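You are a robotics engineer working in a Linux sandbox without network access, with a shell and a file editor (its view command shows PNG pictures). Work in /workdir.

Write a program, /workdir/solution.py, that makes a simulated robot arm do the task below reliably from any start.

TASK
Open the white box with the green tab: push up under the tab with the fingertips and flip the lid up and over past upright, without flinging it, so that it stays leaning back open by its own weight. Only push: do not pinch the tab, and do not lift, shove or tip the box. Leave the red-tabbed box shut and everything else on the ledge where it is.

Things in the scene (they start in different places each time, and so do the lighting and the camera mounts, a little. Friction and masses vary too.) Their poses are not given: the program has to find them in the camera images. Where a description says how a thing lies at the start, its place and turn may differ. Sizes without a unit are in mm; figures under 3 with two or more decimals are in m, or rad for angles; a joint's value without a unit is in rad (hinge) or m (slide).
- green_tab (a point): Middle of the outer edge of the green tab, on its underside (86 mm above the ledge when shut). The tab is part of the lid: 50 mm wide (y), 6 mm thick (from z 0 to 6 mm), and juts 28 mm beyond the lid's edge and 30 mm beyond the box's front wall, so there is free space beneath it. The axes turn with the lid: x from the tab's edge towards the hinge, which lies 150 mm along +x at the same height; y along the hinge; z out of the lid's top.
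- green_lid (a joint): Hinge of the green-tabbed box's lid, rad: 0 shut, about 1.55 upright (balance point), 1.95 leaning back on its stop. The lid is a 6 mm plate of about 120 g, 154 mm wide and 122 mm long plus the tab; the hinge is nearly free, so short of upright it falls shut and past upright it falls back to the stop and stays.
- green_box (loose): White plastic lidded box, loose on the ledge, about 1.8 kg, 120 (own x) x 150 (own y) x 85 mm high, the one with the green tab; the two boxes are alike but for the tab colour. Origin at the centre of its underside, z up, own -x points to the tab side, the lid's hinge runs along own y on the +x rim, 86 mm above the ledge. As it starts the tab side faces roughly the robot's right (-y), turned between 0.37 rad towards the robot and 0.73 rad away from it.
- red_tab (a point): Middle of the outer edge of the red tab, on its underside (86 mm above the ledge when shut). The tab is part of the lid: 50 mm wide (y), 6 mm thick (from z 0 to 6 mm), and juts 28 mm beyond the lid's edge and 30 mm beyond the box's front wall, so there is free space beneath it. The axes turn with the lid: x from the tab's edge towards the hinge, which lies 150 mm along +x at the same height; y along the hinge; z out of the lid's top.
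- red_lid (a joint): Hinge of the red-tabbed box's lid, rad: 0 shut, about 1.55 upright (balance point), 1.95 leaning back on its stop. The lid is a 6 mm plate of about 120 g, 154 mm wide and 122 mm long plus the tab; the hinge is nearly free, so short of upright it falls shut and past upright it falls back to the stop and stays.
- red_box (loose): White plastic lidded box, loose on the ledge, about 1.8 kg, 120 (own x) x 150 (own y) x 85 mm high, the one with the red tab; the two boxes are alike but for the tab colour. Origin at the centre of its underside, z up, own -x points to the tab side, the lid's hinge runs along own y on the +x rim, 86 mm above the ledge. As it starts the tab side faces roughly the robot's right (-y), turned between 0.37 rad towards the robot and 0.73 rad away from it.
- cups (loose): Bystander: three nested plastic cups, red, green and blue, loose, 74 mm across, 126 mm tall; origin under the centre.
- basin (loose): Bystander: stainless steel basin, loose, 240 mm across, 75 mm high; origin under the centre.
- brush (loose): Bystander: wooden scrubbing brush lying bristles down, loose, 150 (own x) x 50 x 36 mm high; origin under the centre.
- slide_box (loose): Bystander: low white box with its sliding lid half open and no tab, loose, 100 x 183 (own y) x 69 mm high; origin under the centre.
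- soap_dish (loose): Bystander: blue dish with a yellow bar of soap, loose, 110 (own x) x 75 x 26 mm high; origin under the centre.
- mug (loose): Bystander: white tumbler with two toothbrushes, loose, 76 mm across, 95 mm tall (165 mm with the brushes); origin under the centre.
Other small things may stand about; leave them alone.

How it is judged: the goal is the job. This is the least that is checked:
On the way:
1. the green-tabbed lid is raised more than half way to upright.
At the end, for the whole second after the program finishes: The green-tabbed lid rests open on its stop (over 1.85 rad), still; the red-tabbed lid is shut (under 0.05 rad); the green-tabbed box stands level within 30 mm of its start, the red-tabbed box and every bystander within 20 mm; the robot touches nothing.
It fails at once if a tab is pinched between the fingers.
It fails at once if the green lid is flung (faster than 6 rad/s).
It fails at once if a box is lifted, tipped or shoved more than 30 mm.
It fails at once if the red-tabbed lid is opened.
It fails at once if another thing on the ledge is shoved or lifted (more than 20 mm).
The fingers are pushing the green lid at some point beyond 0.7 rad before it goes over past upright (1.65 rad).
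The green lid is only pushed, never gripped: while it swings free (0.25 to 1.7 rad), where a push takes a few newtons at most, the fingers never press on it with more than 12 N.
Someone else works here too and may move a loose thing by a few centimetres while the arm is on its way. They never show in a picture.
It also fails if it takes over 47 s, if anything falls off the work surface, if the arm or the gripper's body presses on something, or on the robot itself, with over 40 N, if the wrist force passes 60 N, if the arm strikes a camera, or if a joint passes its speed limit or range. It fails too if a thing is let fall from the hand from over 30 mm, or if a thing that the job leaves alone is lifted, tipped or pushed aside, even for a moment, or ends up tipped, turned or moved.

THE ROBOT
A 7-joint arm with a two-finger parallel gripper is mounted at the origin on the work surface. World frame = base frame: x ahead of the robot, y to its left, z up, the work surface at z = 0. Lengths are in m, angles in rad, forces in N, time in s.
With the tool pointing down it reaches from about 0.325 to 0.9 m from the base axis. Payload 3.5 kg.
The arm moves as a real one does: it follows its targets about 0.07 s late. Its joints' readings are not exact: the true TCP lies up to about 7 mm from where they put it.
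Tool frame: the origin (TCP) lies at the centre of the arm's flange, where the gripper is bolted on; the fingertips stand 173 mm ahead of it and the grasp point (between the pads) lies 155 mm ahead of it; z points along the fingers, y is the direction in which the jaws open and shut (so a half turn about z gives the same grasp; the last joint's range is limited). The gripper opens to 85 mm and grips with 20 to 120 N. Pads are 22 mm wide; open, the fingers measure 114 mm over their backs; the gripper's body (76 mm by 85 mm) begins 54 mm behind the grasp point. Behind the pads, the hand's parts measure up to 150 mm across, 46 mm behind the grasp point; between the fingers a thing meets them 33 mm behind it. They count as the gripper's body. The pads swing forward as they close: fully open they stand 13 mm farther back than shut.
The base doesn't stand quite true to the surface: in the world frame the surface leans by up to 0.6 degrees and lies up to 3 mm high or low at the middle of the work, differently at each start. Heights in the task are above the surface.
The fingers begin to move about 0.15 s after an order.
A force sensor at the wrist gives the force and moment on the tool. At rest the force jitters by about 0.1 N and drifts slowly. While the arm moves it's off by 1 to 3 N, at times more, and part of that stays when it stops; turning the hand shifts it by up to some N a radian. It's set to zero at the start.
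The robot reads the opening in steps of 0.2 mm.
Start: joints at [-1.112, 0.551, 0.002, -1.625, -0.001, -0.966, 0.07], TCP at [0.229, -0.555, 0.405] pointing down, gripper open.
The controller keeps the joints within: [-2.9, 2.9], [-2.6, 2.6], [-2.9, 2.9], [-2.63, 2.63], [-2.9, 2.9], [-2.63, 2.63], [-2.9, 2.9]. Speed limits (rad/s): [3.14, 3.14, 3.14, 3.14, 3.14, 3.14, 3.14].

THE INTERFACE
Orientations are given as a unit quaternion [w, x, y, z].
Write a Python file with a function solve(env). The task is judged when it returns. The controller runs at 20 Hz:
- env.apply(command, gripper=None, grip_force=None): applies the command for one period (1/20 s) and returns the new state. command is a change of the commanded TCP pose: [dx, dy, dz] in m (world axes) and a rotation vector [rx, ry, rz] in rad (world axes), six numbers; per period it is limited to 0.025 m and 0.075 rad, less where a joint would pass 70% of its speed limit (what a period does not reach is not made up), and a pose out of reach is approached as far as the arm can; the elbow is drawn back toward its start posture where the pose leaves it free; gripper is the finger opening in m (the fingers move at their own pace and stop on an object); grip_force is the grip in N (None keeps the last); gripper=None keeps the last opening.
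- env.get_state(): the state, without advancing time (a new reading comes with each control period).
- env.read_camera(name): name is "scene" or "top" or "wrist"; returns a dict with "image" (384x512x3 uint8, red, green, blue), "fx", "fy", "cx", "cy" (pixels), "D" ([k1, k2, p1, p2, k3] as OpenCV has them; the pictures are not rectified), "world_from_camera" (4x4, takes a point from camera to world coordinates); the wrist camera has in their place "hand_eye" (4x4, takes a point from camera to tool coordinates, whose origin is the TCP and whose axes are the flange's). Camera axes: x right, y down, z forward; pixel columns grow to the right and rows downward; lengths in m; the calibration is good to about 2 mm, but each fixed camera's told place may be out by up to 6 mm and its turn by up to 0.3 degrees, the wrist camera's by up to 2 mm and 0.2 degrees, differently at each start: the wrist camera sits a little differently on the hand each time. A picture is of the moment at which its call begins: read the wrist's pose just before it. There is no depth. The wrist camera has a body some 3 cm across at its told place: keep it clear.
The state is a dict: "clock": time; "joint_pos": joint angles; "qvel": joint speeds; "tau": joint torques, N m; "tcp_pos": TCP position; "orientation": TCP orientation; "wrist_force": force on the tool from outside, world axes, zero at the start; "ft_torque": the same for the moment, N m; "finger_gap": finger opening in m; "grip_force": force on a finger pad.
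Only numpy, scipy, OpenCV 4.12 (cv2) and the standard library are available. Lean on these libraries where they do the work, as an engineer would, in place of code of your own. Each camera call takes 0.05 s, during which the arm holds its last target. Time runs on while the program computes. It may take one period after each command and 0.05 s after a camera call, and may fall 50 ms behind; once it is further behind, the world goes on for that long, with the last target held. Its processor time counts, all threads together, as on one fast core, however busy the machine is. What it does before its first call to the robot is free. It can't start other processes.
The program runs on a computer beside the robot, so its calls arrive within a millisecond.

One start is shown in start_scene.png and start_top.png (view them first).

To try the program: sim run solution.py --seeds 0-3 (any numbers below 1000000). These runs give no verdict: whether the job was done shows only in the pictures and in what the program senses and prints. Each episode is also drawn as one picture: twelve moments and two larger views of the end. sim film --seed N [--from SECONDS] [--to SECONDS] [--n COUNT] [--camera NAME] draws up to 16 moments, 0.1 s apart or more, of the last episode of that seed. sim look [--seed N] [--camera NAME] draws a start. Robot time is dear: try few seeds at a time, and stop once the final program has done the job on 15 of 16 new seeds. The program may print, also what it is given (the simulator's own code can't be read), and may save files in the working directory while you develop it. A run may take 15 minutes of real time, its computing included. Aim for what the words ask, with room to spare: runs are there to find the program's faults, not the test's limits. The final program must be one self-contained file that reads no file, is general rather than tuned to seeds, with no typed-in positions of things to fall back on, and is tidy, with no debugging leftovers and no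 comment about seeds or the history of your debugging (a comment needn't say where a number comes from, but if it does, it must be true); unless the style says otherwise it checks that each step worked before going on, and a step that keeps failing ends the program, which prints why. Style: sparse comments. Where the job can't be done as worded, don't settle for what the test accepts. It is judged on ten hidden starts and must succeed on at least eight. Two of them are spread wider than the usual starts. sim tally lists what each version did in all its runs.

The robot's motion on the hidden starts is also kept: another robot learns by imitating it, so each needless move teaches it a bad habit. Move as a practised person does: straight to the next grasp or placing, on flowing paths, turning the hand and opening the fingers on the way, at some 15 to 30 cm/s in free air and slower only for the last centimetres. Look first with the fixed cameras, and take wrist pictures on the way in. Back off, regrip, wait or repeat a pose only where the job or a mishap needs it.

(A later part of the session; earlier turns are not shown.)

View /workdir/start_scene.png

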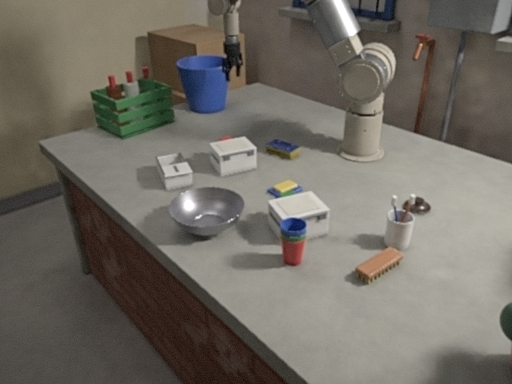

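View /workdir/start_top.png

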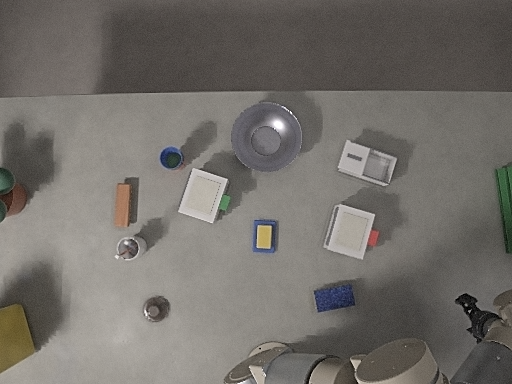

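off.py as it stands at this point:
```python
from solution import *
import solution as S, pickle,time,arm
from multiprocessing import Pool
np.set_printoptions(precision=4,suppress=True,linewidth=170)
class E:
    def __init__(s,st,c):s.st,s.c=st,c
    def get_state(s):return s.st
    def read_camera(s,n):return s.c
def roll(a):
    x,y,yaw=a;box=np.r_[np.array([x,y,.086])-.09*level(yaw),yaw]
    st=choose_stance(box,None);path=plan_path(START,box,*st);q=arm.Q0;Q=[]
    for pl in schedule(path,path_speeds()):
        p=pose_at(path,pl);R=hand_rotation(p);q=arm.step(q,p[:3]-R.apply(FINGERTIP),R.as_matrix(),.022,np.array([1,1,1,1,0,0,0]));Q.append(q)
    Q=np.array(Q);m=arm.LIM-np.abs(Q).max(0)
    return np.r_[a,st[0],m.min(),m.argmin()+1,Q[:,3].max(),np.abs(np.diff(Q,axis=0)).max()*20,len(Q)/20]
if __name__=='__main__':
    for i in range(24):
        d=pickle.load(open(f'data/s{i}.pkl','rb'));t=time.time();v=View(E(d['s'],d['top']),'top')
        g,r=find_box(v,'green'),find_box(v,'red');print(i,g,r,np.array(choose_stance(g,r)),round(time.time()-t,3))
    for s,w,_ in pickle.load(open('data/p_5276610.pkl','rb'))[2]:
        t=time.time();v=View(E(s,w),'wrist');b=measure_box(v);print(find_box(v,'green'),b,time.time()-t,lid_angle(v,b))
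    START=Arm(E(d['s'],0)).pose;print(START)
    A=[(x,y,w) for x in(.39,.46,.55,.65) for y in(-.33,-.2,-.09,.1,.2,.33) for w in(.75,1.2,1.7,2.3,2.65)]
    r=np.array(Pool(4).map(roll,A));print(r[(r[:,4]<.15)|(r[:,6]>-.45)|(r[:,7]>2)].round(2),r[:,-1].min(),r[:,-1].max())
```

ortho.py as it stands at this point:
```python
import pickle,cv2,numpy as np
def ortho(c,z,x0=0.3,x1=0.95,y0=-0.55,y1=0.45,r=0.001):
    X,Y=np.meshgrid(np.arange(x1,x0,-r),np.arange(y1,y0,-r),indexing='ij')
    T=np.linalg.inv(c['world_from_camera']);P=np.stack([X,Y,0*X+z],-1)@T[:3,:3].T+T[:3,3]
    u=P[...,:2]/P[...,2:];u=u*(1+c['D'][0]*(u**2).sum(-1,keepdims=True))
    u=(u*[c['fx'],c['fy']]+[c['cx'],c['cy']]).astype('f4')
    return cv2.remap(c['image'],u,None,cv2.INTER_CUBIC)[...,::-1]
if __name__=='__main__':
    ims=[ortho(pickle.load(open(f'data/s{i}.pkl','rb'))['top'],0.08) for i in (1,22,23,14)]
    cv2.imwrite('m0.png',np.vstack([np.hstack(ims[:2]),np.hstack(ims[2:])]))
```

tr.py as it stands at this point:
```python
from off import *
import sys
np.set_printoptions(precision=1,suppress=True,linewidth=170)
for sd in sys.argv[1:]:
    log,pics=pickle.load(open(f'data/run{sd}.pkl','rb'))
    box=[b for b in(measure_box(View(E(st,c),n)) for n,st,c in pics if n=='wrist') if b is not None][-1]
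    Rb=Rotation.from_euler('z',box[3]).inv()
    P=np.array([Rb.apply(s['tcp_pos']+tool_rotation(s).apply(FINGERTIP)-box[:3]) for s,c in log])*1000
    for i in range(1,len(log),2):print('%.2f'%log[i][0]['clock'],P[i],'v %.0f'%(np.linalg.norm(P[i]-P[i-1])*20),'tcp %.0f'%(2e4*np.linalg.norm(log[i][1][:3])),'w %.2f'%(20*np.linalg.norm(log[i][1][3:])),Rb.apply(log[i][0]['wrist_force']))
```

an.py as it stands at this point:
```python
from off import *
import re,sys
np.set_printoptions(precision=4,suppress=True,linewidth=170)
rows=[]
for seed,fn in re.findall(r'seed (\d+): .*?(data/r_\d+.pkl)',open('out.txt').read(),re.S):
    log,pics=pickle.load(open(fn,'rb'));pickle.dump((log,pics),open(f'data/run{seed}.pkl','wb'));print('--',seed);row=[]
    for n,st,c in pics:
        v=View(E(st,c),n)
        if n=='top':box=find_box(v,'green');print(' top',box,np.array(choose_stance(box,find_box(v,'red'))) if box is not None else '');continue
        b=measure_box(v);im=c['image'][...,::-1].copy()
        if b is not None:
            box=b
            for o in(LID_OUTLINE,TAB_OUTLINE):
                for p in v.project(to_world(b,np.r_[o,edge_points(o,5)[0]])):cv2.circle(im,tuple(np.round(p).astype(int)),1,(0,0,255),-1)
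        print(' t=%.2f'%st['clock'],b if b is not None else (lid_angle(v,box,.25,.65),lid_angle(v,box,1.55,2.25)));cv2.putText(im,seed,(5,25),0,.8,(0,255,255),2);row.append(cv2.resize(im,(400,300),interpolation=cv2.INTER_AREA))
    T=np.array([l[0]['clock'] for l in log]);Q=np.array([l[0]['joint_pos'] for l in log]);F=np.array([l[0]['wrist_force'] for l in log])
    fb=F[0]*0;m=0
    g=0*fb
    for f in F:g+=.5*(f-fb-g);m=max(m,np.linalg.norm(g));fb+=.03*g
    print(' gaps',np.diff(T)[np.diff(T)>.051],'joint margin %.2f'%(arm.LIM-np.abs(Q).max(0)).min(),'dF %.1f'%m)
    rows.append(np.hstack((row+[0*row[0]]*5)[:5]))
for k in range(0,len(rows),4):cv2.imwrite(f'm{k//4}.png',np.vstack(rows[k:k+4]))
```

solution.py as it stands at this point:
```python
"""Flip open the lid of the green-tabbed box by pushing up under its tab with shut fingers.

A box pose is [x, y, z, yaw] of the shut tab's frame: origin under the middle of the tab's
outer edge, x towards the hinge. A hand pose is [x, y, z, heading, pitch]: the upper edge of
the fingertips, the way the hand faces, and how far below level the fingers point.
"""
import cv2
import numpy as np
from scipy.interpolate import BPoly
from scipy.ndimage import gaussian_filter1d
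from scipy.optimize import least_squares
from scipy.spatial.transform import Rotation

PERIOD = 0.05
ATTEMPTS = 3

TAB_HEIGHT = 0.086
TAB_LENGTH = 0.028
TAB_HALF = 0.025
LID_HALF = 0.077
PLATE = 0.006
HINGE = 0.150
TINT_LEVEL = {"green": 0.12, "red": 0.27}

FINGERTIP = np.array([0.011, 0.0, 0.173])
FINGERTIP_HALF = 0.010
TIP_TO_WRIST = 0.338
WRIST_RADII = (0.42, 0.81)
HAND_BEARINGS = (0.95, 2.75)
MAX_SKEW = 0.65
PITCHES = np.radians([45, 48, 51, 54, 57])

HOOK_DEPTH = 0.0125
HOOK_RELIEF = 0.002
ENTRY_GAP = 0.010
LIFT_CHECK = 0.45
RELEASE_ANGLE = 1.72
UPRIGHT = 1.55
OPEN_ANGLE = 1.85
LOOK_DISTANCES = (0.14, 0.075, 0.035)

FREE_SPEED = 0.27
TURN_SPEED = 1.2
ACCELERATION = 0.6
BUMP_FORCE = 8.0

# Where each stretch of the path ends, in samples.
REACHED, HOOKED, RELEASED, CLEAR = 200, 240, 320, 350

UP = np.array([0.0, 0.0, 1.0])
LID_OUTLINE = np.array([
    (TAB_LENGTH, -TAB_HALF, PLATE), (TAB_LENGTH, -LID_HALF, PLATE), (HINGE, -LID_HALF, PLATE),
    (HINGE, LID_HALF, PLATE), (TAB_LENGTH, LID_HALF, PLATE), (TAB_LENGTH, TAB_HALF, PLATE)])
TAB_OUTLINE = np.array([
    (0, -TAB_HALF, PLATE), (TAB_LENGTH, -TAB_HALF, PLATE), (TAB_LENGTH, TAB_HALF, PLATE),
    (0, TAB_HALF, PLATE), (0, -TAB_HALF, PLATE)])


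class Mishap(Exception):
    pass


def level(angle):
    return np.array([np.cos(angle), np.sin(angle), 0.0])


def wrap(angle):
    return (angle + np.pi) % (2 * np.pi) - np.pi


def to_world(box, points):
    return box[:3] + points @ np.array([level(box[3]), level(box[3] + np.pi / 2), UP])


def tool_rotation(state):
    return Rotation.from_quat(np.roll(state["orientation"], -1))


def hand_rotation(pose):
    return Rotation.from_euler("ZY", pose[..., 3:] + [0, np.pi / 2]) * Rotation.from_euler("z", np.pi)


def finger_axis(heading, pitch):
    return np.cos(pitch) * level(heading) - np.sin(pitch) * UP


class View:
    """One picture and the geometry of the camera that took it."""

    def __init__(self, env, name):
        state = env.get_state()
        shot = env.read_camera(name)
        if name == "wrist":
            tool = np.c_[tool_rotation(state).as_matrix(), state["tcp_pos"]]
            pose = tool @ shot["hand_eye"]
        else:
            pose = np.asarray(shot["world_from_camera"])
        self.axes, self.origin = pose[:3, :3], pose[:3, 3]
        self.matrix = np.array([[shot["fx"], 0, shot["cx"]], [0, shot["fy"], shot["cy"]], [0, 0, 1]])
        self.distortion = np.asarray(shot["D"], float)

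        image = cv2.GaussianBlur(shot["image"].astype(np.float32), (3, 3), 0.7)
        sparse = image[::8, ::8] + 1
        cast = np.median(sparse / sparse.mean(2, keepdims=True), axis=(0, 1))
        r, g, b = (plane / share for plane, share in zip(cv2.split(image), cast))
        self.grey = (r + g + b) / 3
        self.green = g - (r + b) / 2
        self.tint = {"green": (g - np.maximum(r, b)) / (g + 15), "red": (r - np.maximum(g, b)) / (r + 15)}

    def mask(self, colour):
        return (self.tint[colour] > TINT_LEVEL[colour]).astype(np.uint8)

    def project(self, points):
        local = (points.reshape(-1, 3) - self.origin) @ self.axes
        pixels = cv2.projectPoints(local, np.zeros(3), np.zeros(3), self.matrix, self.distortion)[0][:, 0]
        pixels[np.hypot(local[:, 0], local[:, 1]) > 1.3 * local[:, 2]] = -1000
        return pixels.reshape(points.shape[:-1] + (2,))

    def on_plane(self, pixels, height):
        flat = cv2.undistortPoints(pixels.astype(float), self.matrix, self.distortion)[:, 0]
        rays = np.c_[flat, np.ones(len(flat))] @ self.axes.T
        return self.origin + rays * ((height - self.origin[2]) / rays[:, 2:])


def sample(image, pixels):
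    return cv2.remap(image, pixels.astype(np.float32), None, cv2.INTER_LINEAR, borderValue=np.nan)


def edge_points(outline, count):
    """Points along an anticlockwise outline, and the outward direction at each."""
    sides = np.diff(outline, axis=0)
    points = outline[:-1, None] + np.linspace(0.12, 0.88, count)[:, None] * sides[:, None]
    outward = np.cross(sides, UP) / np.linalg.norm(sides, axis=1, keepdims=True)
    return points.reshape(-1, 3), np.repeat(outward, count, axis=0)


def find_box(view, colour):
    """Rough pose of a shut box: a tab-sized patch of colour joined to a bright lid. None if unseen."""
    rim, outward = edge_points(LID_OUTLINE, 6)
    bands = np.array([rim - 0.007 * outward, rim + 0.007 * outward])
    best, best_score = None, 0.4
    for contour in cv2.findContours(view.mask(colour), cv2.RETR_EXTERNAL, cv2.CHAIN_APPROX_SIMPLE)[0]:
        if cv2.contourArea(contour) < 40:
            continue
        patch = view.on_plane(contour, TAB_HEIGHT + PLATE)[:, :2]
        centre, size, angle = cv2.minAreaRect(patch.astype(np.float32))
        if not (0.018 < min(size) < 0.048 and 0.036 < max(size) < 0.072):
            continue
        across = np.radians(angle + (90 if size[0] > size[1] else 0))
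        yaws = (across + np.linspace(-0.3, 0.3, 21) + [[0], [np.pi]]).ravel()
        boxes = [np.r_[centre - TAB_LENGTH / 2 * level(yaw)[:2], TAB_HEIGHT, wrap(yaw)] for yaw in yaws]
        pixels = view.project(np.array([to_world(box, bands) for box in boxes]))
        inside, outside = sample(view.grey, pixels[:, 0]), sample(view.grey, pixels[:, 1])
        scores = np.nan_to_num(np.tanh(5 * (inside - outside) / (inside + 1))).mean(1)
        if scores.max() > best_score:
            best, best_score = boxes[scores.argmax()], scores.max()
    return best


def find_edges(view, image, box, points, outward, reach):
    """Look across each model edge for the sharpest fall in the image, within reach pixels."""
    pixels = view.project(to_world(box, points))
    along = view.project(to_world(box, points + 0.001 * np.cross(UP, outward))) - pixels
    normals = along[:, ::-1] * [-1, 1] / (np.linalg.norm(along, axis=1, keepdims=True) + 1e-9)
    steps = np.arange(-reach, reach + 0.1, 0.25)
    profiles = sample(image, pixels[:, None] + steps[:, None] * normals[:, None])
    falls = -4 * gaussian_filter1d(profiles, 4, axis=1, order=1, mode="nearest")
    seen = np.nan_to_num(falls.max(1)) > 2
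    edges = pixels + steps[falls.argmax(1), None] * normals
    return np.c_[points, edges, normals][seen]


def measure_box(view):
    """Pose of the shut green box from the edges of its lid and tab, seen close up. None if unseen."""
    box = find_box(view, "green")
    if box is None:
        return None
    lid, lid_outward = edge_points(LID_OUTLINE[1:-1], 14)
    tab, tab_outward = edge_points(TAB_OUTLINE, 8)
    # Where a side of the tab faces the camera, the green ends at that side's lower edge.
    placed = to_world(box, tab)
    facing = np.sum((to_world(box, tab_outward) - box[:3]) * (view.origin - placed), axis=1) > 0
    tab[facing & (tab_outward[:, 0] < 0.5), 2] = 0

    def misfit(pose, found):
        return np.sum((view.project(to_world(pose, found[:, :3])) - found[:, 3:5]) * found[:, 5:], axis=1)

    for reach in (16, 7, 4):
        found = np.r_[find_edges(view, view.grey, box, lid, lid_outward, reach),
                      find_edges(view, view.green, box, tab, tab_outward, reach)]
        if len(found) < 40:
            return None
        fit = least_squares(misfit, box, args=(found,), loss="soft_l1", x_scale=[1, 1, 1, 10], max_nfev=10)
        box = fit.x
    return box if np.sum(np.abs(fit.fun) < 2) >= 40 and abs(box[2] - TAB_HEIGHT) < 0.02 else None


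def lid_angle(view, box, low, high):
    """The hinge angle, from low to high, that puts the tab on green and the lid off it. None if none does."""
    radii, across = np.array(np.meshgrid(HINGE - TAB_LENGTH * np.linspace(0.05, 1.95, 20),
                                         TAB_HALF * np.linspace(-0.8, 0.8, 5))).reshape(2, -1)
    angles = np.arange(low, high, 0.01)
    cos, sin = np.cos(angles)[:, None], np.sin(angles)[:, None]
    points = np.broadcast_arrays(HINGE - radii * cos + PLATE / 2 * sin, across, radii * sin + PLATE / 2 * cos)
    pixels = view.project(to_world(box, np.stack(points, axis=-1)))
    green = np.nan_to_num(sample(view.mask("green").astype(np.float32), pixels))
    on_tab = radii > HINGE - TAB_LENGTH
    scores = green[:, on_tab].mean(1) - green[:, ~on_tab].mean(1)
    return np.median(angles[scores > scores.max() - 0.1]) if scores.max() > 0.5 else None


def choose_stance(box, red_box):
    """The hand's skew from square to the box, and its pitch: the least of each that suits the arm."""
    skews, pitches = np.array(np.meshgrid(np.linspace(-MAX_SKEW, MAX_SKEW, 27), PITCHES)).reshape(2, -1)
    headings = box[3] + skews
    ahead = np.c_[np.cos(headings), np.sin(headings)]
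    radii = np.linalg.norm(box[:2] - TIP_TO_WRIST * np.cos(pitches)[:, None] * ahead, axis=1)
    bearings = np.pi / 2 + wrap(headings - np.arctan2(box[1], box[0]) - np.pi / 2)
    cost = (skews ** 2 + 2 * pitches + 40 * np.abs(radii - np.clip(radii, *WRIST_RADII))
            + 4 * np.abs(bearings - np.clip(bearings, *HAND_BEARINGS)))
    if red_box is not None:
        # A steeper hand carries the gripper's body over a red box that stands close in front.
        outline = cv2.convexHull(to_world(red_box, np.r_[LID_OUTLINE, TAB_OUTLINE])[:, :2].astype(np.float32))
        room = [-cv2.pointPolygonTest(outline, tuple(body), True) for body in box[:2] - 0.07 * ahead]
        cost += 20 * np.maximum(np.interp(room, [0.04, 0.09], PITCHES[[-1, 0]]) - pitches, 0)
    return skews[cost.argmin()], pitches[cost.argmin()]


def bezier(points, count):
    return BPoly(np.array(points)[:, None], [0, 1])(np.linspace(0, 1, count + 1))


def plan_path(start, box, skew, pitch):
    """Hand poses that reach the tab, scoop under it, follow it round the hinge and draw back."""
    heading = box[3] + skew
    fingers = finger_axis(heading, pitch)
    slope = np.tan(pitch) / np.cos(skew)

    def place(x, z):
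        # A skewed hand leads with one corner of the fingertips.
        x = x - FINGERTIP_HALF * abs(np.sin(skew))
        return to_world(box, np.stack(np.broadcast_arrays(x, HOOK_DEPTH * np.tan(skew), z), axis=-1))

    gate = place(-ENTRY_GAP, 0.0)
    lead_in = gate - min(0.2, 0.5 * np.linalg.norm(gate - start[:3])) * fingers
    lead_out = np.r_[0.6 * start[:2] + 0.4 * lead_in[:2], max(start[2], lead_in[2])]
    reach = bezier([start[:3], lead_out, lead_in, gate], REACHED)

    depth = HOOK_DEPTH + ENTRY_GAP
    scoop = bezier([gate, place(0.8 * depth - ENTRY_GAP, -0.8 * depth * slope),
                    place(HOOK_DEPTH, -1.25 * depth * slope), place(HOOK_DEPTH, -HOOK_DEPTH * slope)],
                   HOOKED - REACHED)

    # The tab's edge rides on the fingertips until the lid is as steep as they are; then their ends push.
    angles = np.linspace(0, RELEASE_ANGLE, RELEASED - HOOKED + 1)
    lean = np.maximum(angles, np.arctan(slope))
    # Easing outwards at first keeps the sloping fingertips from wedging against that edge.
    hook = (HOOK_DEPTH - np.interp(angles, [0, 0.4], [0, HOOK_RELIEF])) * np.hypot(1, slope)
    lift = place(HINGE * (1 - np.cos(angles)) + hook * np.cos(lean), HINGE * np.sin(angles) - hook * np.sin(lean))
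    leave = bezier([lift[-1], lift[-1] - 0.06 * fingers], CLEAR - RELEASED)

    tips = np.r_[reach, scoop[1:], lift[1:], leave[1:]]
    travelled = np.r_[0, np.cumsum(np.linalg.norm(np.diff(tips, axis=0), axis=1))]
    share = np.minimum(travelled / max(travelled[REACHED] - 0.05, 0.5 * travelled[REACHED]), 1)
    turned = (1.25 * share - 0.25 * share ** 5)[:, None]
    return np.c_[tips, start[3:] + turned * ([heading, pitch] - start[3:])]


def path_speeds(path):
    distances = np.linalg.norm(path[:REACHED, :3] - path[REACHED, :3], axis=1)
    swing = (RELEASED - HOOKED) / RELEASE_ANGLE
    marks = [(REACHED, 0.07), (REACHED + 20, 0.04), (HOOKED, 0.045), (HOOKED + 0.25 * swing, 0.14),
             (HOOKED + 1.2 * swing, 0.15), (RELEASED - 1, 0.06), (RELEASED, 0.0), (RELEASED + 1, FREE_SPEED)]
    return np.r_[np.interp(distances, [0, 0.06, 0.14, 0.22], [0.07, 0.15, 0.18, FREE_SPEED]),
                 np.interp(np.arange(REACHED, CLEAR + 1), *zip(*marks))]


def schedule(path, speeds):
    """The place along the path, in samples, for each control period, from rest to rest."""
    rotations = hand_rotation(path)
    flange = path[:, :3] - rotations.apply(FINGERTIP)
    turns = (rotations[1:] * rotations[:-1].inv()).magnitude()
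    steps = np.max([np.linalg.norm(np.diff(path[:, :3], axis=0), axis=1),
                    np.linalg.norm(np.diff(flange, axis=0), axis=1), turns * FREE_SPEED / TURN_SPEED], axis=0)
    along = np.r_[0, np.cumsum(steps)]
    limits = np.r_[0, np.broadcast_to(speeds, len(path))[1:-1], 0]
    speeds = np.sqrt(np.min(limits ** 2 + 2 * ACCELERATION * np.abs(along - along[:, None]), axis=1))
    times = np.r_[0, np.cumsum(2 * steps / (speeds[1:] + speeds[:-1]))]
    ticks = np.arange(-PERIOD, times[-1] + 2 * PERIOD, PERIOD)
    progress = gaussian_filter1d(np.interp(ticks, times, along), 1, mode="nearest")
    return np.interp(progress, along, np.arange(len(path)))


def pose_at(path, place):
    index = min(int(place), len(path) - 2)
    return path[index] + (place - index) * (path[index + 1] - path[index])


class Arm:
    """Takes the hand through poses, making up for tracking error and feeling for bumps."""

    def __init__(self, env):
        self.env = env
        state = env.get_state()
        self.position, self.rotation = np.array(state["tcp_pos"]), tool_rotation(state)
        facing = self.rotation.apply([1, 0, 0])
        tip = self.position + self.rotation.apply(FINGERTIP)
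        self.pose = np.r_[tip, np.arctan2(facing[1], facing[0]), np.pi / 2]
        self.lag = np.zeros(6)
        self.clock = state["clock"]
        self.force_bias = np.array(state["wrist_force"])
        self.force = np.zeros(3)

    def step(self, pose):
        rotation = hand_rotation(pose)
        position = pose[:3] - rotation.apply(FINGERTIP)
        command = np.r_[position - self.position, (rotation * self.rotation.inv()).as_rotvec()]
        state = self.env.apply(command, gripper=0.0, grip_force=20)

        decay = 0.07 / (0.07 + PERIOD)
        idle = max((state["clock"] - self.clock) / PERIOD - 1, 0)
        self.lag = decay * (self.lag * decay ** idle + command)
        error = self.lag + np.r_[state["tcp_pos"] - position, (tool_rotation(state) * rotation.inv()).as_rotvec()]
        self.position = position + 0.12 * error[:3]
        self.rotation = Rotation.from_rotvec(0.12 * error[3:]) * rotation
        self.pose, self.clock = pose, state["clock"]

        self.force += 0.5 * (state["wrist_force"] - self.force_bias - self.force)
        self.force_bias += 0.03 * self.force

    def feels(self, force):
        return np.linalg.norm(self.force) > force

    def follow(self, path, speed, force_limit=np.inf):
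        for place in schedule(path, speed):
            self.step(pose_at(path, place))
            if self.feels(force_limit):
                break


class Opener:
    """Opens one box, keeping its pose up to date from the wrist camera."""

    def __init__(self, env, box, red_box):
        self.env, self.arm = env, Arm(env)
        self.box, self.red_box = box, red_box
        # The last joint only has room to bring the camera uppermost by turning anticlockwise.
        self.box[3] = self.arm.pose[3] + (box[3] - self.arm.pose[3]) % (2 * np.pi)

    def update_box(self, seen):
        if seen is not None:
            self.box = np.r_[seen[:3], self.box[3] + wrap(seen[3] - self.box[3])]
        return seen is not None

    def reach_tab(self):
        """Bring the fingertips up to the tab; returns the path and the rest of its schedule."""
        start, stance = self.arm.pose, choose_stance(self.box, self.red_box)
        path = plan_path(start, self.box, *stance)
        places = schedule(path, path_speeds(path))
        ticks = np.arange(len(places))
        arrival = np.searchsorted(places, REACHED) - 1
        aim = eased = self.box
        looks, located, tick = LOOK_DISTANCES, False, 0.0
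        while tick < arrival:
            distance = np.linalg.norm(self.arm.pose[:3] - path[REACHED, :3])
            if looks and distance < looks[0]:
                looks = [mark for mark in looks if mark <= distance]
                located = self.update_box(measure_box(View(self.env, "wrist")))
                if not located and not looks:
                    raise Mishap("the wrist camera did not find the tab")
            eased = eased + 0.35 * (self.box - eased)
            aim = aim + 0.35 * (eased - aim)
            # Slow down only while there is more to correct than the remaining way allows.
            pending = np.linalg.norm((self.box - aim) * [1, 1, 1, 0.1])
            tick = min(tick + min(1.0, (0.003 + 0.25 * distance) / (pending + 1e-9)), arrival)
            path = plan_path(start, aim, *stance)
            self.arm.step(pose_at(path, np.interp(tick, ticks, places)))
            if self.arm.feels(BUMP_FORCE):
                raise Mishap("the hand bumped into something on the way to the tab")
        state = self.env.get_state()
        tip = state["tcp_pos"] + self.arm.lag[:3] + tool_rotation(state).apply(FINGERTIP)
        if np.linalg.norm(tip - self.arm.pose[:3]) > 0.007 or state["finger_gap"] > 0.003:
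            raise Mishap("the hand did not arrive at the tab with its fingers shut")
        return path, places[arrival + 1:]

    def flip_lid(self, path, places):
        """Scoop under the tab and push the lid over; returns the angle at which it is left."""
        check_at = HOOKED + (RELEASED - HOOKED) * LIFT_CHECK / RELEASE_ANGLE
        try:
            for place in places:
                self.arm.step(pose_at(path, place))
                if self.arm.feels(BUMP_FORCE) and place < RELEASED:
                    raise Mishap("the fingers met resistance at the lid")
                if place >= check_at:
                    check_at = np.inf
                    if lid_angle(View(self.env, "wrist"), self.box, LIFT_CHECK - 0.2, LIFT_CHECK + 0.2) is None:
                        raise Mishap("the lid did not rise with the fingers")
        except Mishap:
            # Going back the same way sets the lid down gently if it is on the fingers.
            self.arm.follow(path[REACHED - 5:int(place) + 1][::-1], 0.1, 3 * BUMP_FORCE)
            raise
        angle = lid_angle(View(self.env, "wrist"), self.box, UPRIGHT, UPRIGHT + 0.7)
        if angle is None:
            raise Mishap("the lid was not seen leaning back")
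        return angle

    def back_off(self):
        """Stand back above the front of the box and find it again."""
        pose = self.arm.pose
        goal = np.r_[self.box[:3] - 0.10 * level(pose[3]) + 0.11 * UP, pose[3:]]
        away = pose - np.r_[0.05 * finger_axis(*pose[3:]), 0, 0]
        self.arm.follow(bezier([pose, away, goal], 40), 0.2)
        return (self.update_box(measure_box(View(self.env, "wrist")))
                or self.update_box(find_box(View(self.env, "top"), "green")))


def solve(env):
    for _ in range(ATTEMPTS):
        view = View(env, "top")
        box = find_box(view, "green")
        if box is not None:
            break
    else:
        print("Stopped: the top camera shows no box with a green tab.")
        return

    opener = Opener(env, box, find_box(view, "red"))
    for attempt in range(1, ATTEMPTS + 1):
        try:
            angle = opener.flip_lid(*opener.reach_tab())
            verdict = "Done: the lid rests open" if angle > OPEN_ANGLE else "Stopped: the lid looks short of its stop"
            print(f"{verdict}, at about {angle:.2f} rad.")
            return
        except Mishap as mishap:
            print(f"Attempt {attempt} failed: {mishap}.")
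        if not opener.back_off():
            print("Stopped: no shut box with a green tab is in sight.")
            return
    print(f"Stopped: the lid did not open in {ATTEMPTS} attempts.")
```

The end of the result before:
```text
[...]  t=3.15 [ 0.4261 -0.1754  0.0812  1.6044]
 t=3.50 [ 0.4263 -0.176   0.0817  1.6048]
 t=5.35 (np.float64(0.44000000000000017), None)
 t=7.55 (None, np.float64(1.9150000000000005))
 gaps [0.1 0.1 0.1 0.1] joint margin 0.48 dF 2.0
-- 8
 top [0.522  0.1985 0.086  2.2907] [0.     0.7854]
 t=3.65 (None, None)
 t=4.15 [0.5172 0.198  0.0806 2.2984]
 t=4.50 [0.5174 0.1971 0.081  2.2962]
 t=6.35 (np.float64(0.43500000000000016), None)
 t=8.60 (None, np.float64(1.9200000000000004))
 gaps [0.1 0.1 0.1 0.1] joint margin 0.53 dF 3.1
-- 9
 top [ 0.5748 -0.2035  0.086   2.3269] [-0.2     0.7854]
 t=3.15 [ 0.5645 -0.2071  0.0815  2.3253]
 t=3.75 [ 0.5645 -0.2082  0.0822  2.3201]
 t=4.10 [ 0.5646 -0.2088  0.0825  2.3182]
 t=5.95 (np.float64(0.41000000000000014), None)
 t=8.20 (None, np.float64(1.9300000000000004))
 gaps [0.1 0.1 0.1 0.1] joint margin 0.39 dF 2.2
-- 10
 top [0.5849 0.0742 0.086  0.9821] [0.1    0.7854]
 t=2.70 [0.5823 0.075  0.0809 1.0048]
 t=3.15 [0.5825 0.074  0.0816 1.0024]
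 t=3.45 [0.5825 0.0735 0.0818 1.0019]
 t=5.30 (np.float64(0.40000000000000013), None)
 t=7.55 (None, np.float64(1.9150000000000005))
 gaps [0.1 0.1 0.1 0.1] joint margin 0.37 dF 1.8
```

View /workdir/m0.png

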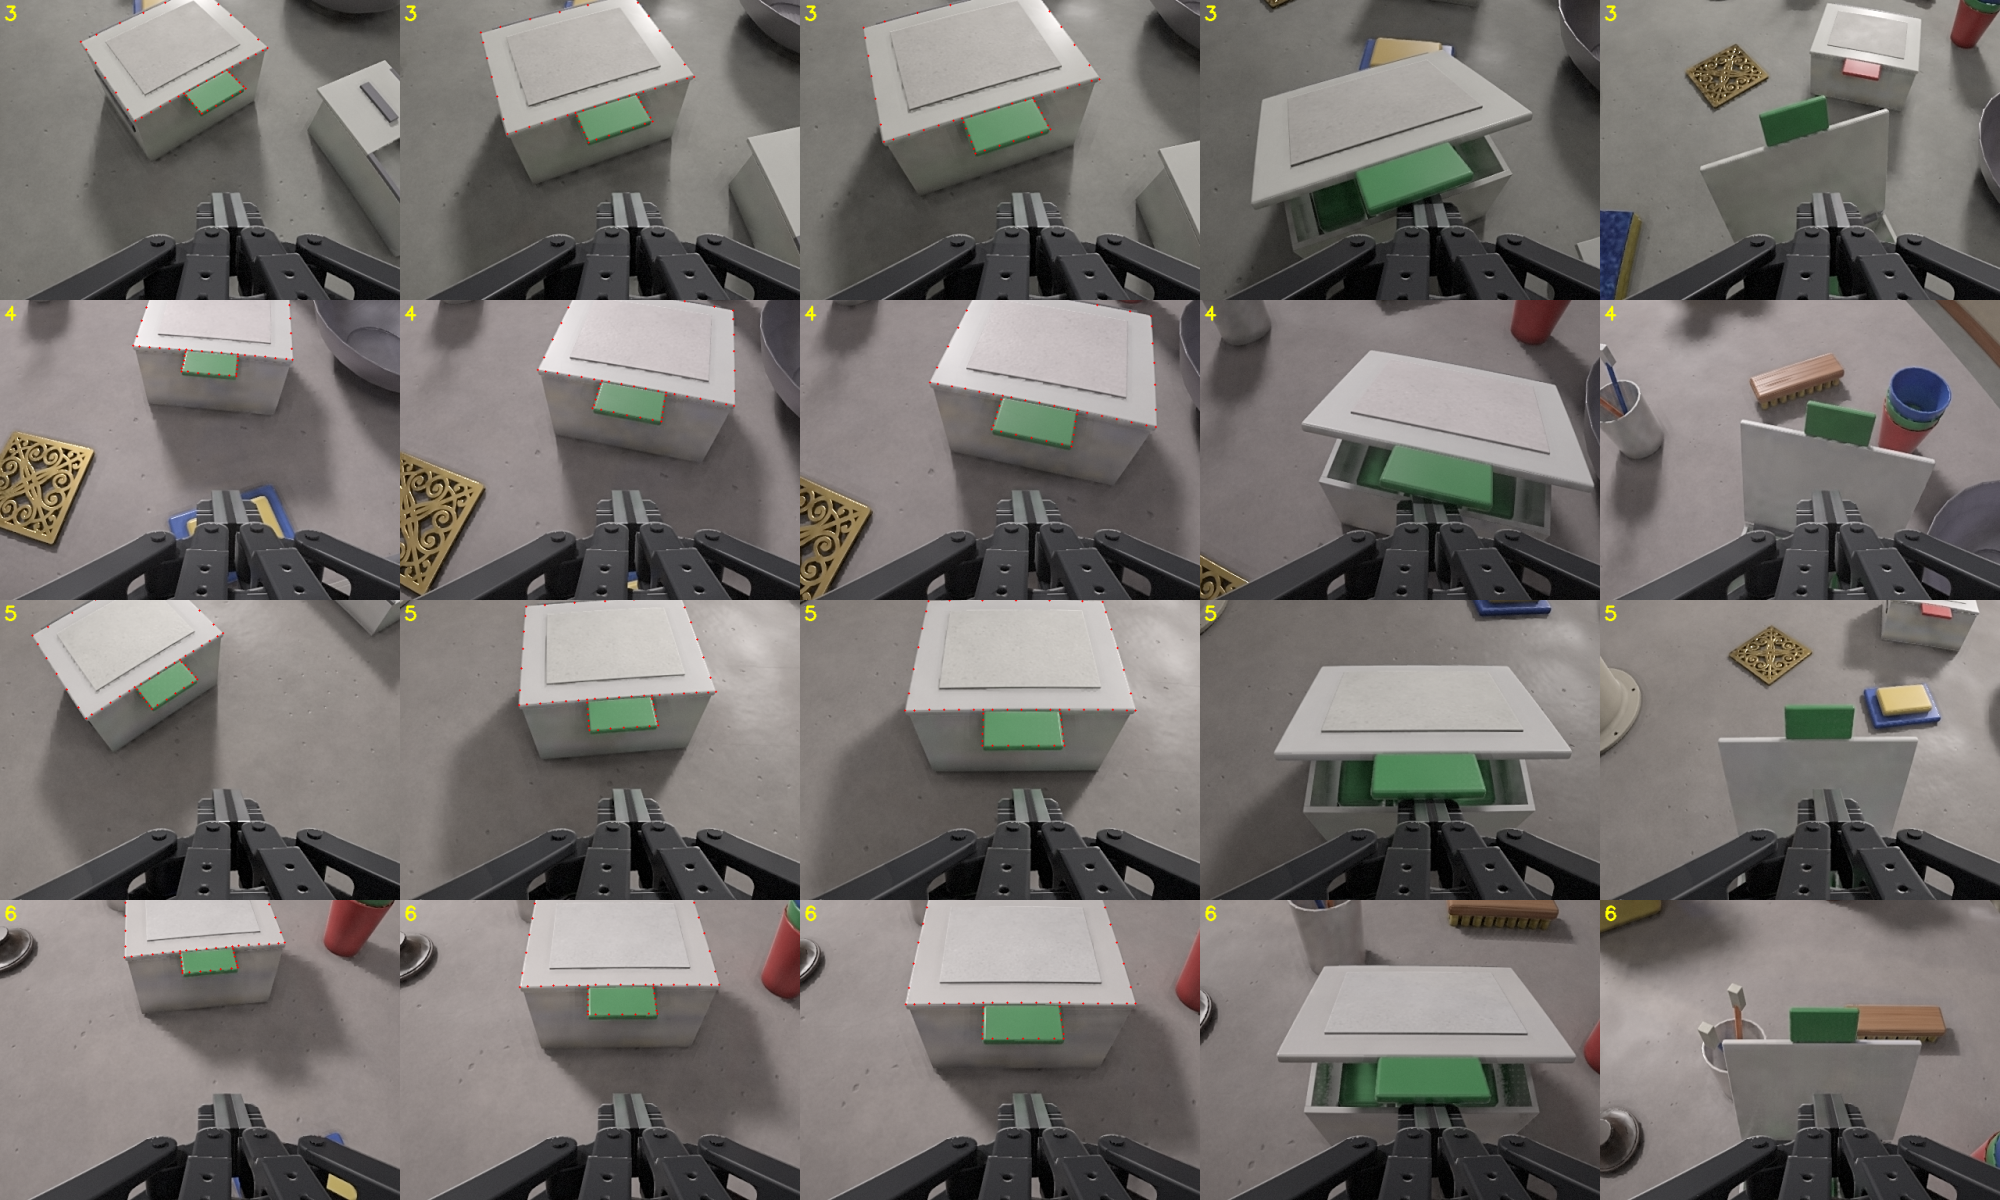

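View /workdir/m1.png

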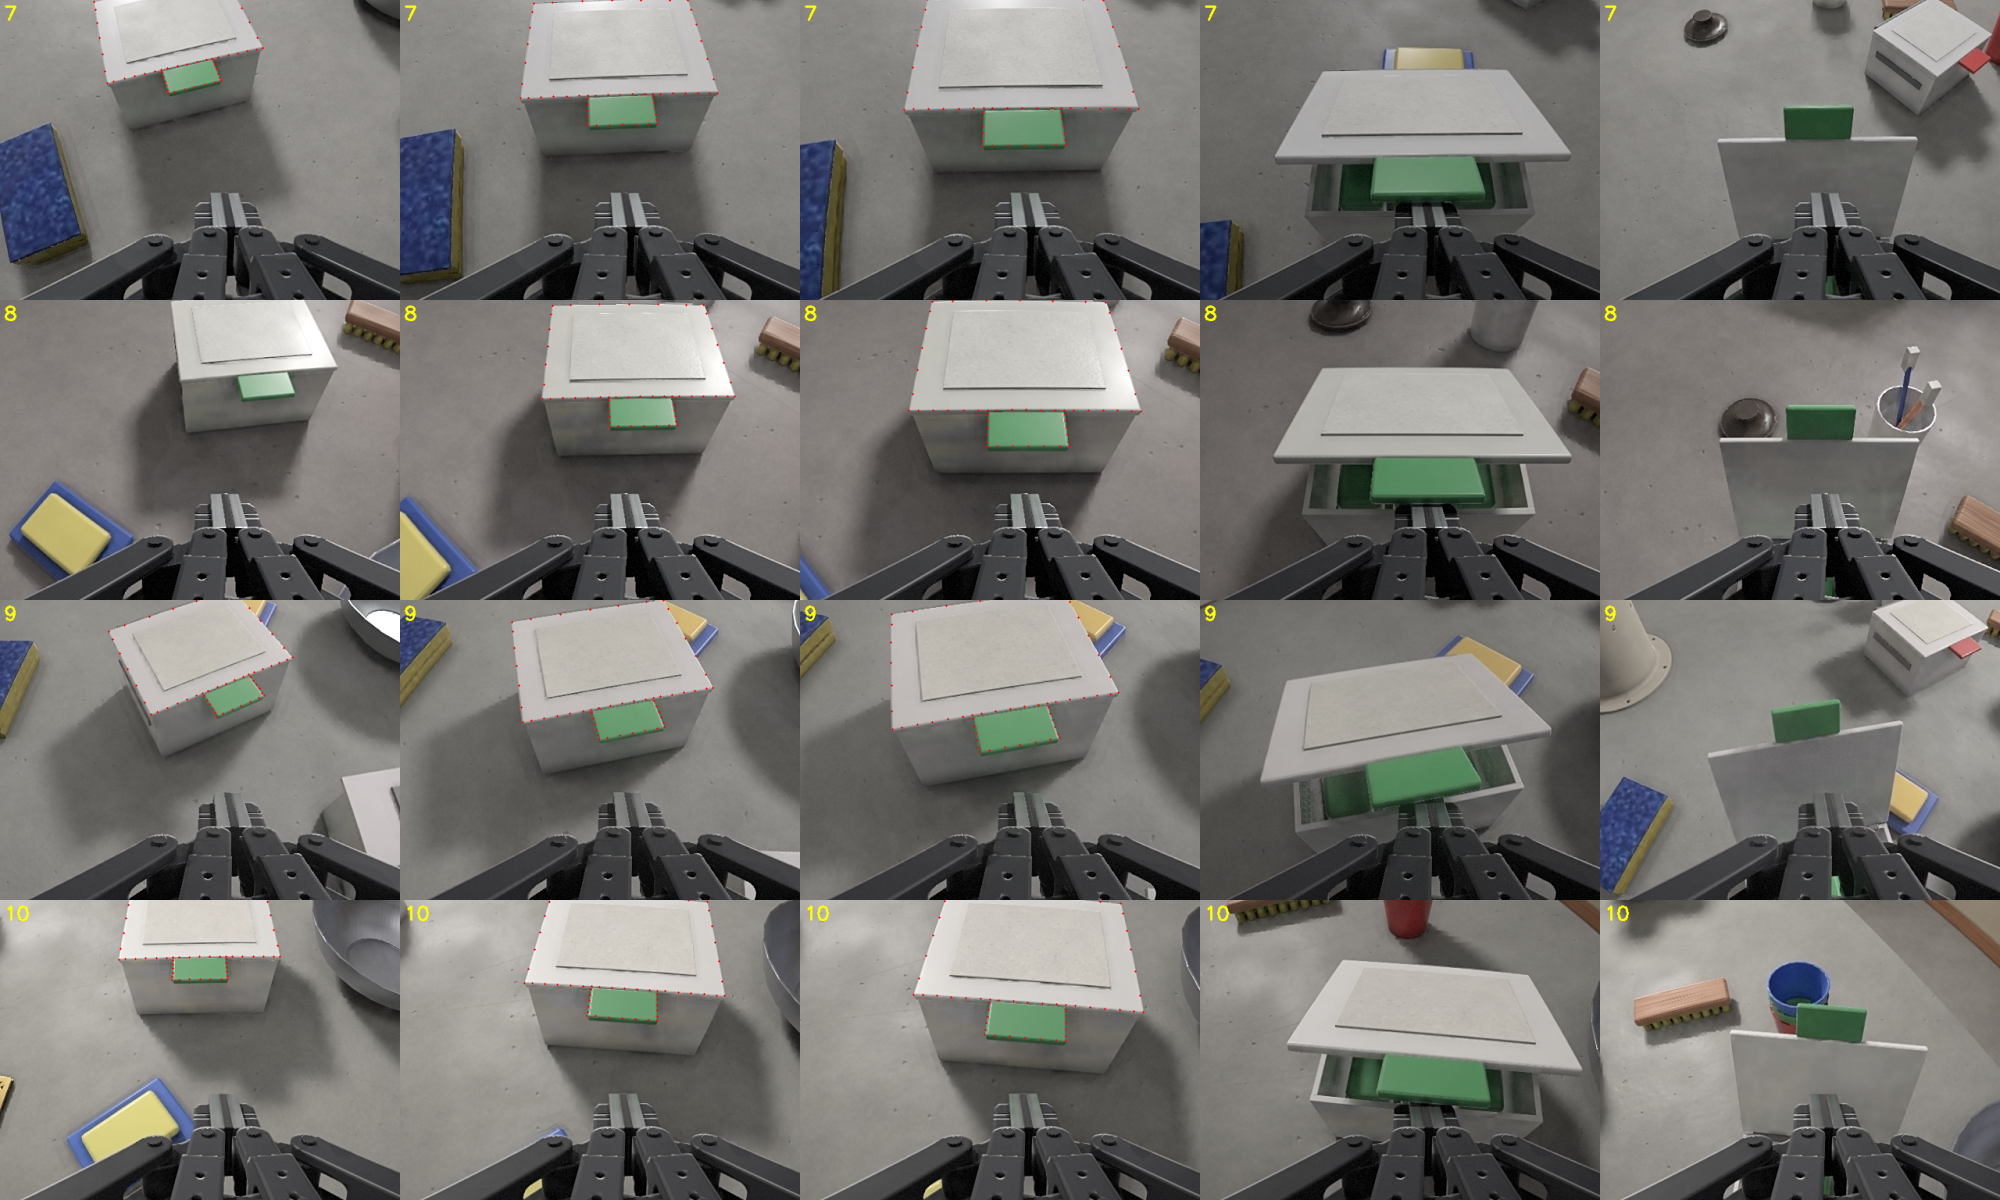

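```bash
cd /workdir; python3 - <<'E'
s=open('solution.py').read()
def rep(a,b):
    global s
    assert a in s,a;s=s.replace(a,b)
rep('''        self.tint = {"green": (g - np.maximum(r, b)) / (g + 15), "red": (r - np.maximum(g, b)) / (r + 15)}''',
'''        # The cap on brightness keeps a tab that is pale with glare from passing as white.
        self.tint = {"green": (g - np.maximum(r, b)) / (np.minimum(g, 110) + 15),
                     "red": (r - np.maximum(g, b)) / (np.minimum(r, 160) + 15)}''')
rep('''def measure_box(view):''','def measure_box(view, expected):')
rep('''    box = find_box(view, "green")
    if box is None:
        return None
''','''    box = find_box(view, "green")
    if box is None:
        box = expected
''')
rep('measure_box(View(self.env, "wrist"))','measure_box(View(self.env, "wrist"), self.box)')
open('solution.py','w').write(s)
E
sed -i 's/measure_box(v)/measure_box(v,box)/' an.py
cat > chk.py <<'E'
from off import *
import glob
ims=[]
for i in range(24):
    d=pickle.load(open(f'data/s{i}.pkl','rb'));v=View(E(d['s'],d['top']),'top');g=find_box(v,'green');r=find_box(v,'red')
    print(i,g,r is not None,sample(v.tint['green'],v.project(to_world(g,np.array([[[.014,0,.006]]])))))
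for sd in range(3,11):
    log,pics=pickle.load(open(f'data/run{sd}.pkl','rb'));V=[View(E(st,c),n) for n,st,c in pics]
    b=find_box(V[0],'green');o=[]
    for v in V[1:4]:
        b=measure_box(v,b);o+=[find_box(v,'green') is not None,sample(v.tint['green'],v.project(to_world(b,np.array([[[.014,0,.006]]])))).item().__round__(2)]
    fb=S.find_box;S.find_box=lambda *a:None
    rng=np.random.default_rng(0);r=[measure_box(V[3],b+rng.normal(size=4)*[.015,.015,0,.1]) for _ in range(30)];S.find_box=fb
    print(sd,o,b,'fallback errs',np.round(sorted(np.linalg.norm(x[:3]-b[:3])*1e3 for x in r if x is not None),1))
    st=pics[4][1];im=pics[4][2]['image'][...,::-1]
    im=cv2.resize(im[200:310,220:370],None,fx=3,fy=3,interpolation=cv2.INTER_CUBIC)
    for k in(0,5,10,15,20):
        p=(V[4].project(st['tcp_pos']+tool_rotation(st).apply([[.011,0,.173-k/1e3]]))[0]-[220,200])*3+1;cv2.circle(im,tuple(p.round().astype(int)),2,(0,0,255),-1)
    ims.append(im)
cv2.imwrite('m0.png',np.vstack([np.hstack(ims[:4]),np.hstack(ims[4:])]))
E
OMP_NUM_THREADS=1 python3 chk.py
```

View /workdir/m0.png

```text
0 [0.5084 0.0806 0.086  1.0241] True [[0.3282]]
1 [ 0.6198 -0.2665  0.086   2.1618] True [[0.3358]]
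2 [0.5794 0.1358 0.086  1.5599] True [[0.316]]
3 [ 0.586  -0.2666  0.086   2.1168] True [[0.3191]]
4 [0.5015 0.113  0.086  0.9652] True [[0.3286]]
5 [ 0.3952 -0.3591  0.086   1.6118] True [[0.3117]]
6 [0.4581 0.202  0.086  1.4364] True [[0.2955]]
7 [ 0.4314 -0.1773  0.086   1.6223] True [[0.3192]]
8 [0.5215 0.1992 0.086  2.3027] True [[0.3713]]
9 [ 0.5748 -0.2035  0.086   2.3269] True [[0.3462]]
10 [0.5851 0.0745 0.086  0.9821] True [[0.2646]]
11 [0.448  0.2243 0.086  1.5704] True [[0.3483]]
12 [ 0.44   -0.4099  0.086   1.4697] True [[0.2735]]
13 [ 0.446  -0.3446  0.086   1.434 ] True [[0.2275]]
14 [ 0.533  -0.2353  0.086   2.29  ] True [[0.3318]]
15 [0.5211 0.1436 0.086  1.5604] True [[0.2612]]
16 [ 0.5226 -0.3917  0.086   1.2076] True [[0.2482]]
17 [0.561  0.1142 0.086  1.2987] True [[0.3334]]
18 [ 0.4366 -0.334   0.086   0.7688] True [[0.3004]]
19 [ 0.4511 -0.2544  0.086   0.8979] True [[0.2576]]
20 [ 0.4207 -0.3763  0.086   1.7652] True [[0.2069]]
21 [0.4951 0.2282 0.086  1.2329] True [[0.2113]]
22 [ 0.5468 -0.2551  0.086   1.7169] True [[0.2971]]
23 [0.6408 0.1343 0.086  1.5004] True [[0.3267]]
3 [True, 0.26, True, 0.27, True, 0.27] [ 0.5798 -0.2661  0.0779  2.1139] fallback errs [0.  0.  0.  0.  0.  0.  0.  0.1 0.1 0.1]
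4 [True, 0.28, True, 0.27, True, 0.27] [0.5045 0.1124 0.0839 0.9819] fallback errs [0.  0.  0.  0.  0.  0.1 0.1 0.1]
5 [True, 0.31, True, 0.31, True, 0.32] [ 0.3912 -0.3618  0.0787  1.6135] fallback errs [0.  0.  0.  0.  0.  0.2 2.2]
6 [True, 0.37, True, 0.35, True, 0.34] [0.46   0.2032 0.0864 1.459 ] fallback errs [0.  0.  0.  0.  0.  0.3]
7 [True, 0.28, True, 0.26, True, 0.27] [ 0.4263 -0.176   0.0817  1.6048] fallback errs [0.  0.  0.  0.  0.  0.2 0.2]
8 [True, 0.17, True, 0.27, True, 0.3] [0.5174 0.1971 0.081  2.2962] fallback errs [0.  0.  0.  0.  0.  0.  0.  0.2 0.2]
9 [True, 0.3, True, 0.31, True, 0.32] [ 0.5645 -0.2088  0.0825  2.3181] fallback errs [0.  0.  0.  0.  0.1 0.1 0.1 0.2 0.2]
10 [True, 0.32, True, 0.31, True, 0.3] [0.5825 0.0735 0.0819 1.002 ] fallback errs [0.  0.  0.  0.  0.  0.  0.1 0.2 0.5]
```

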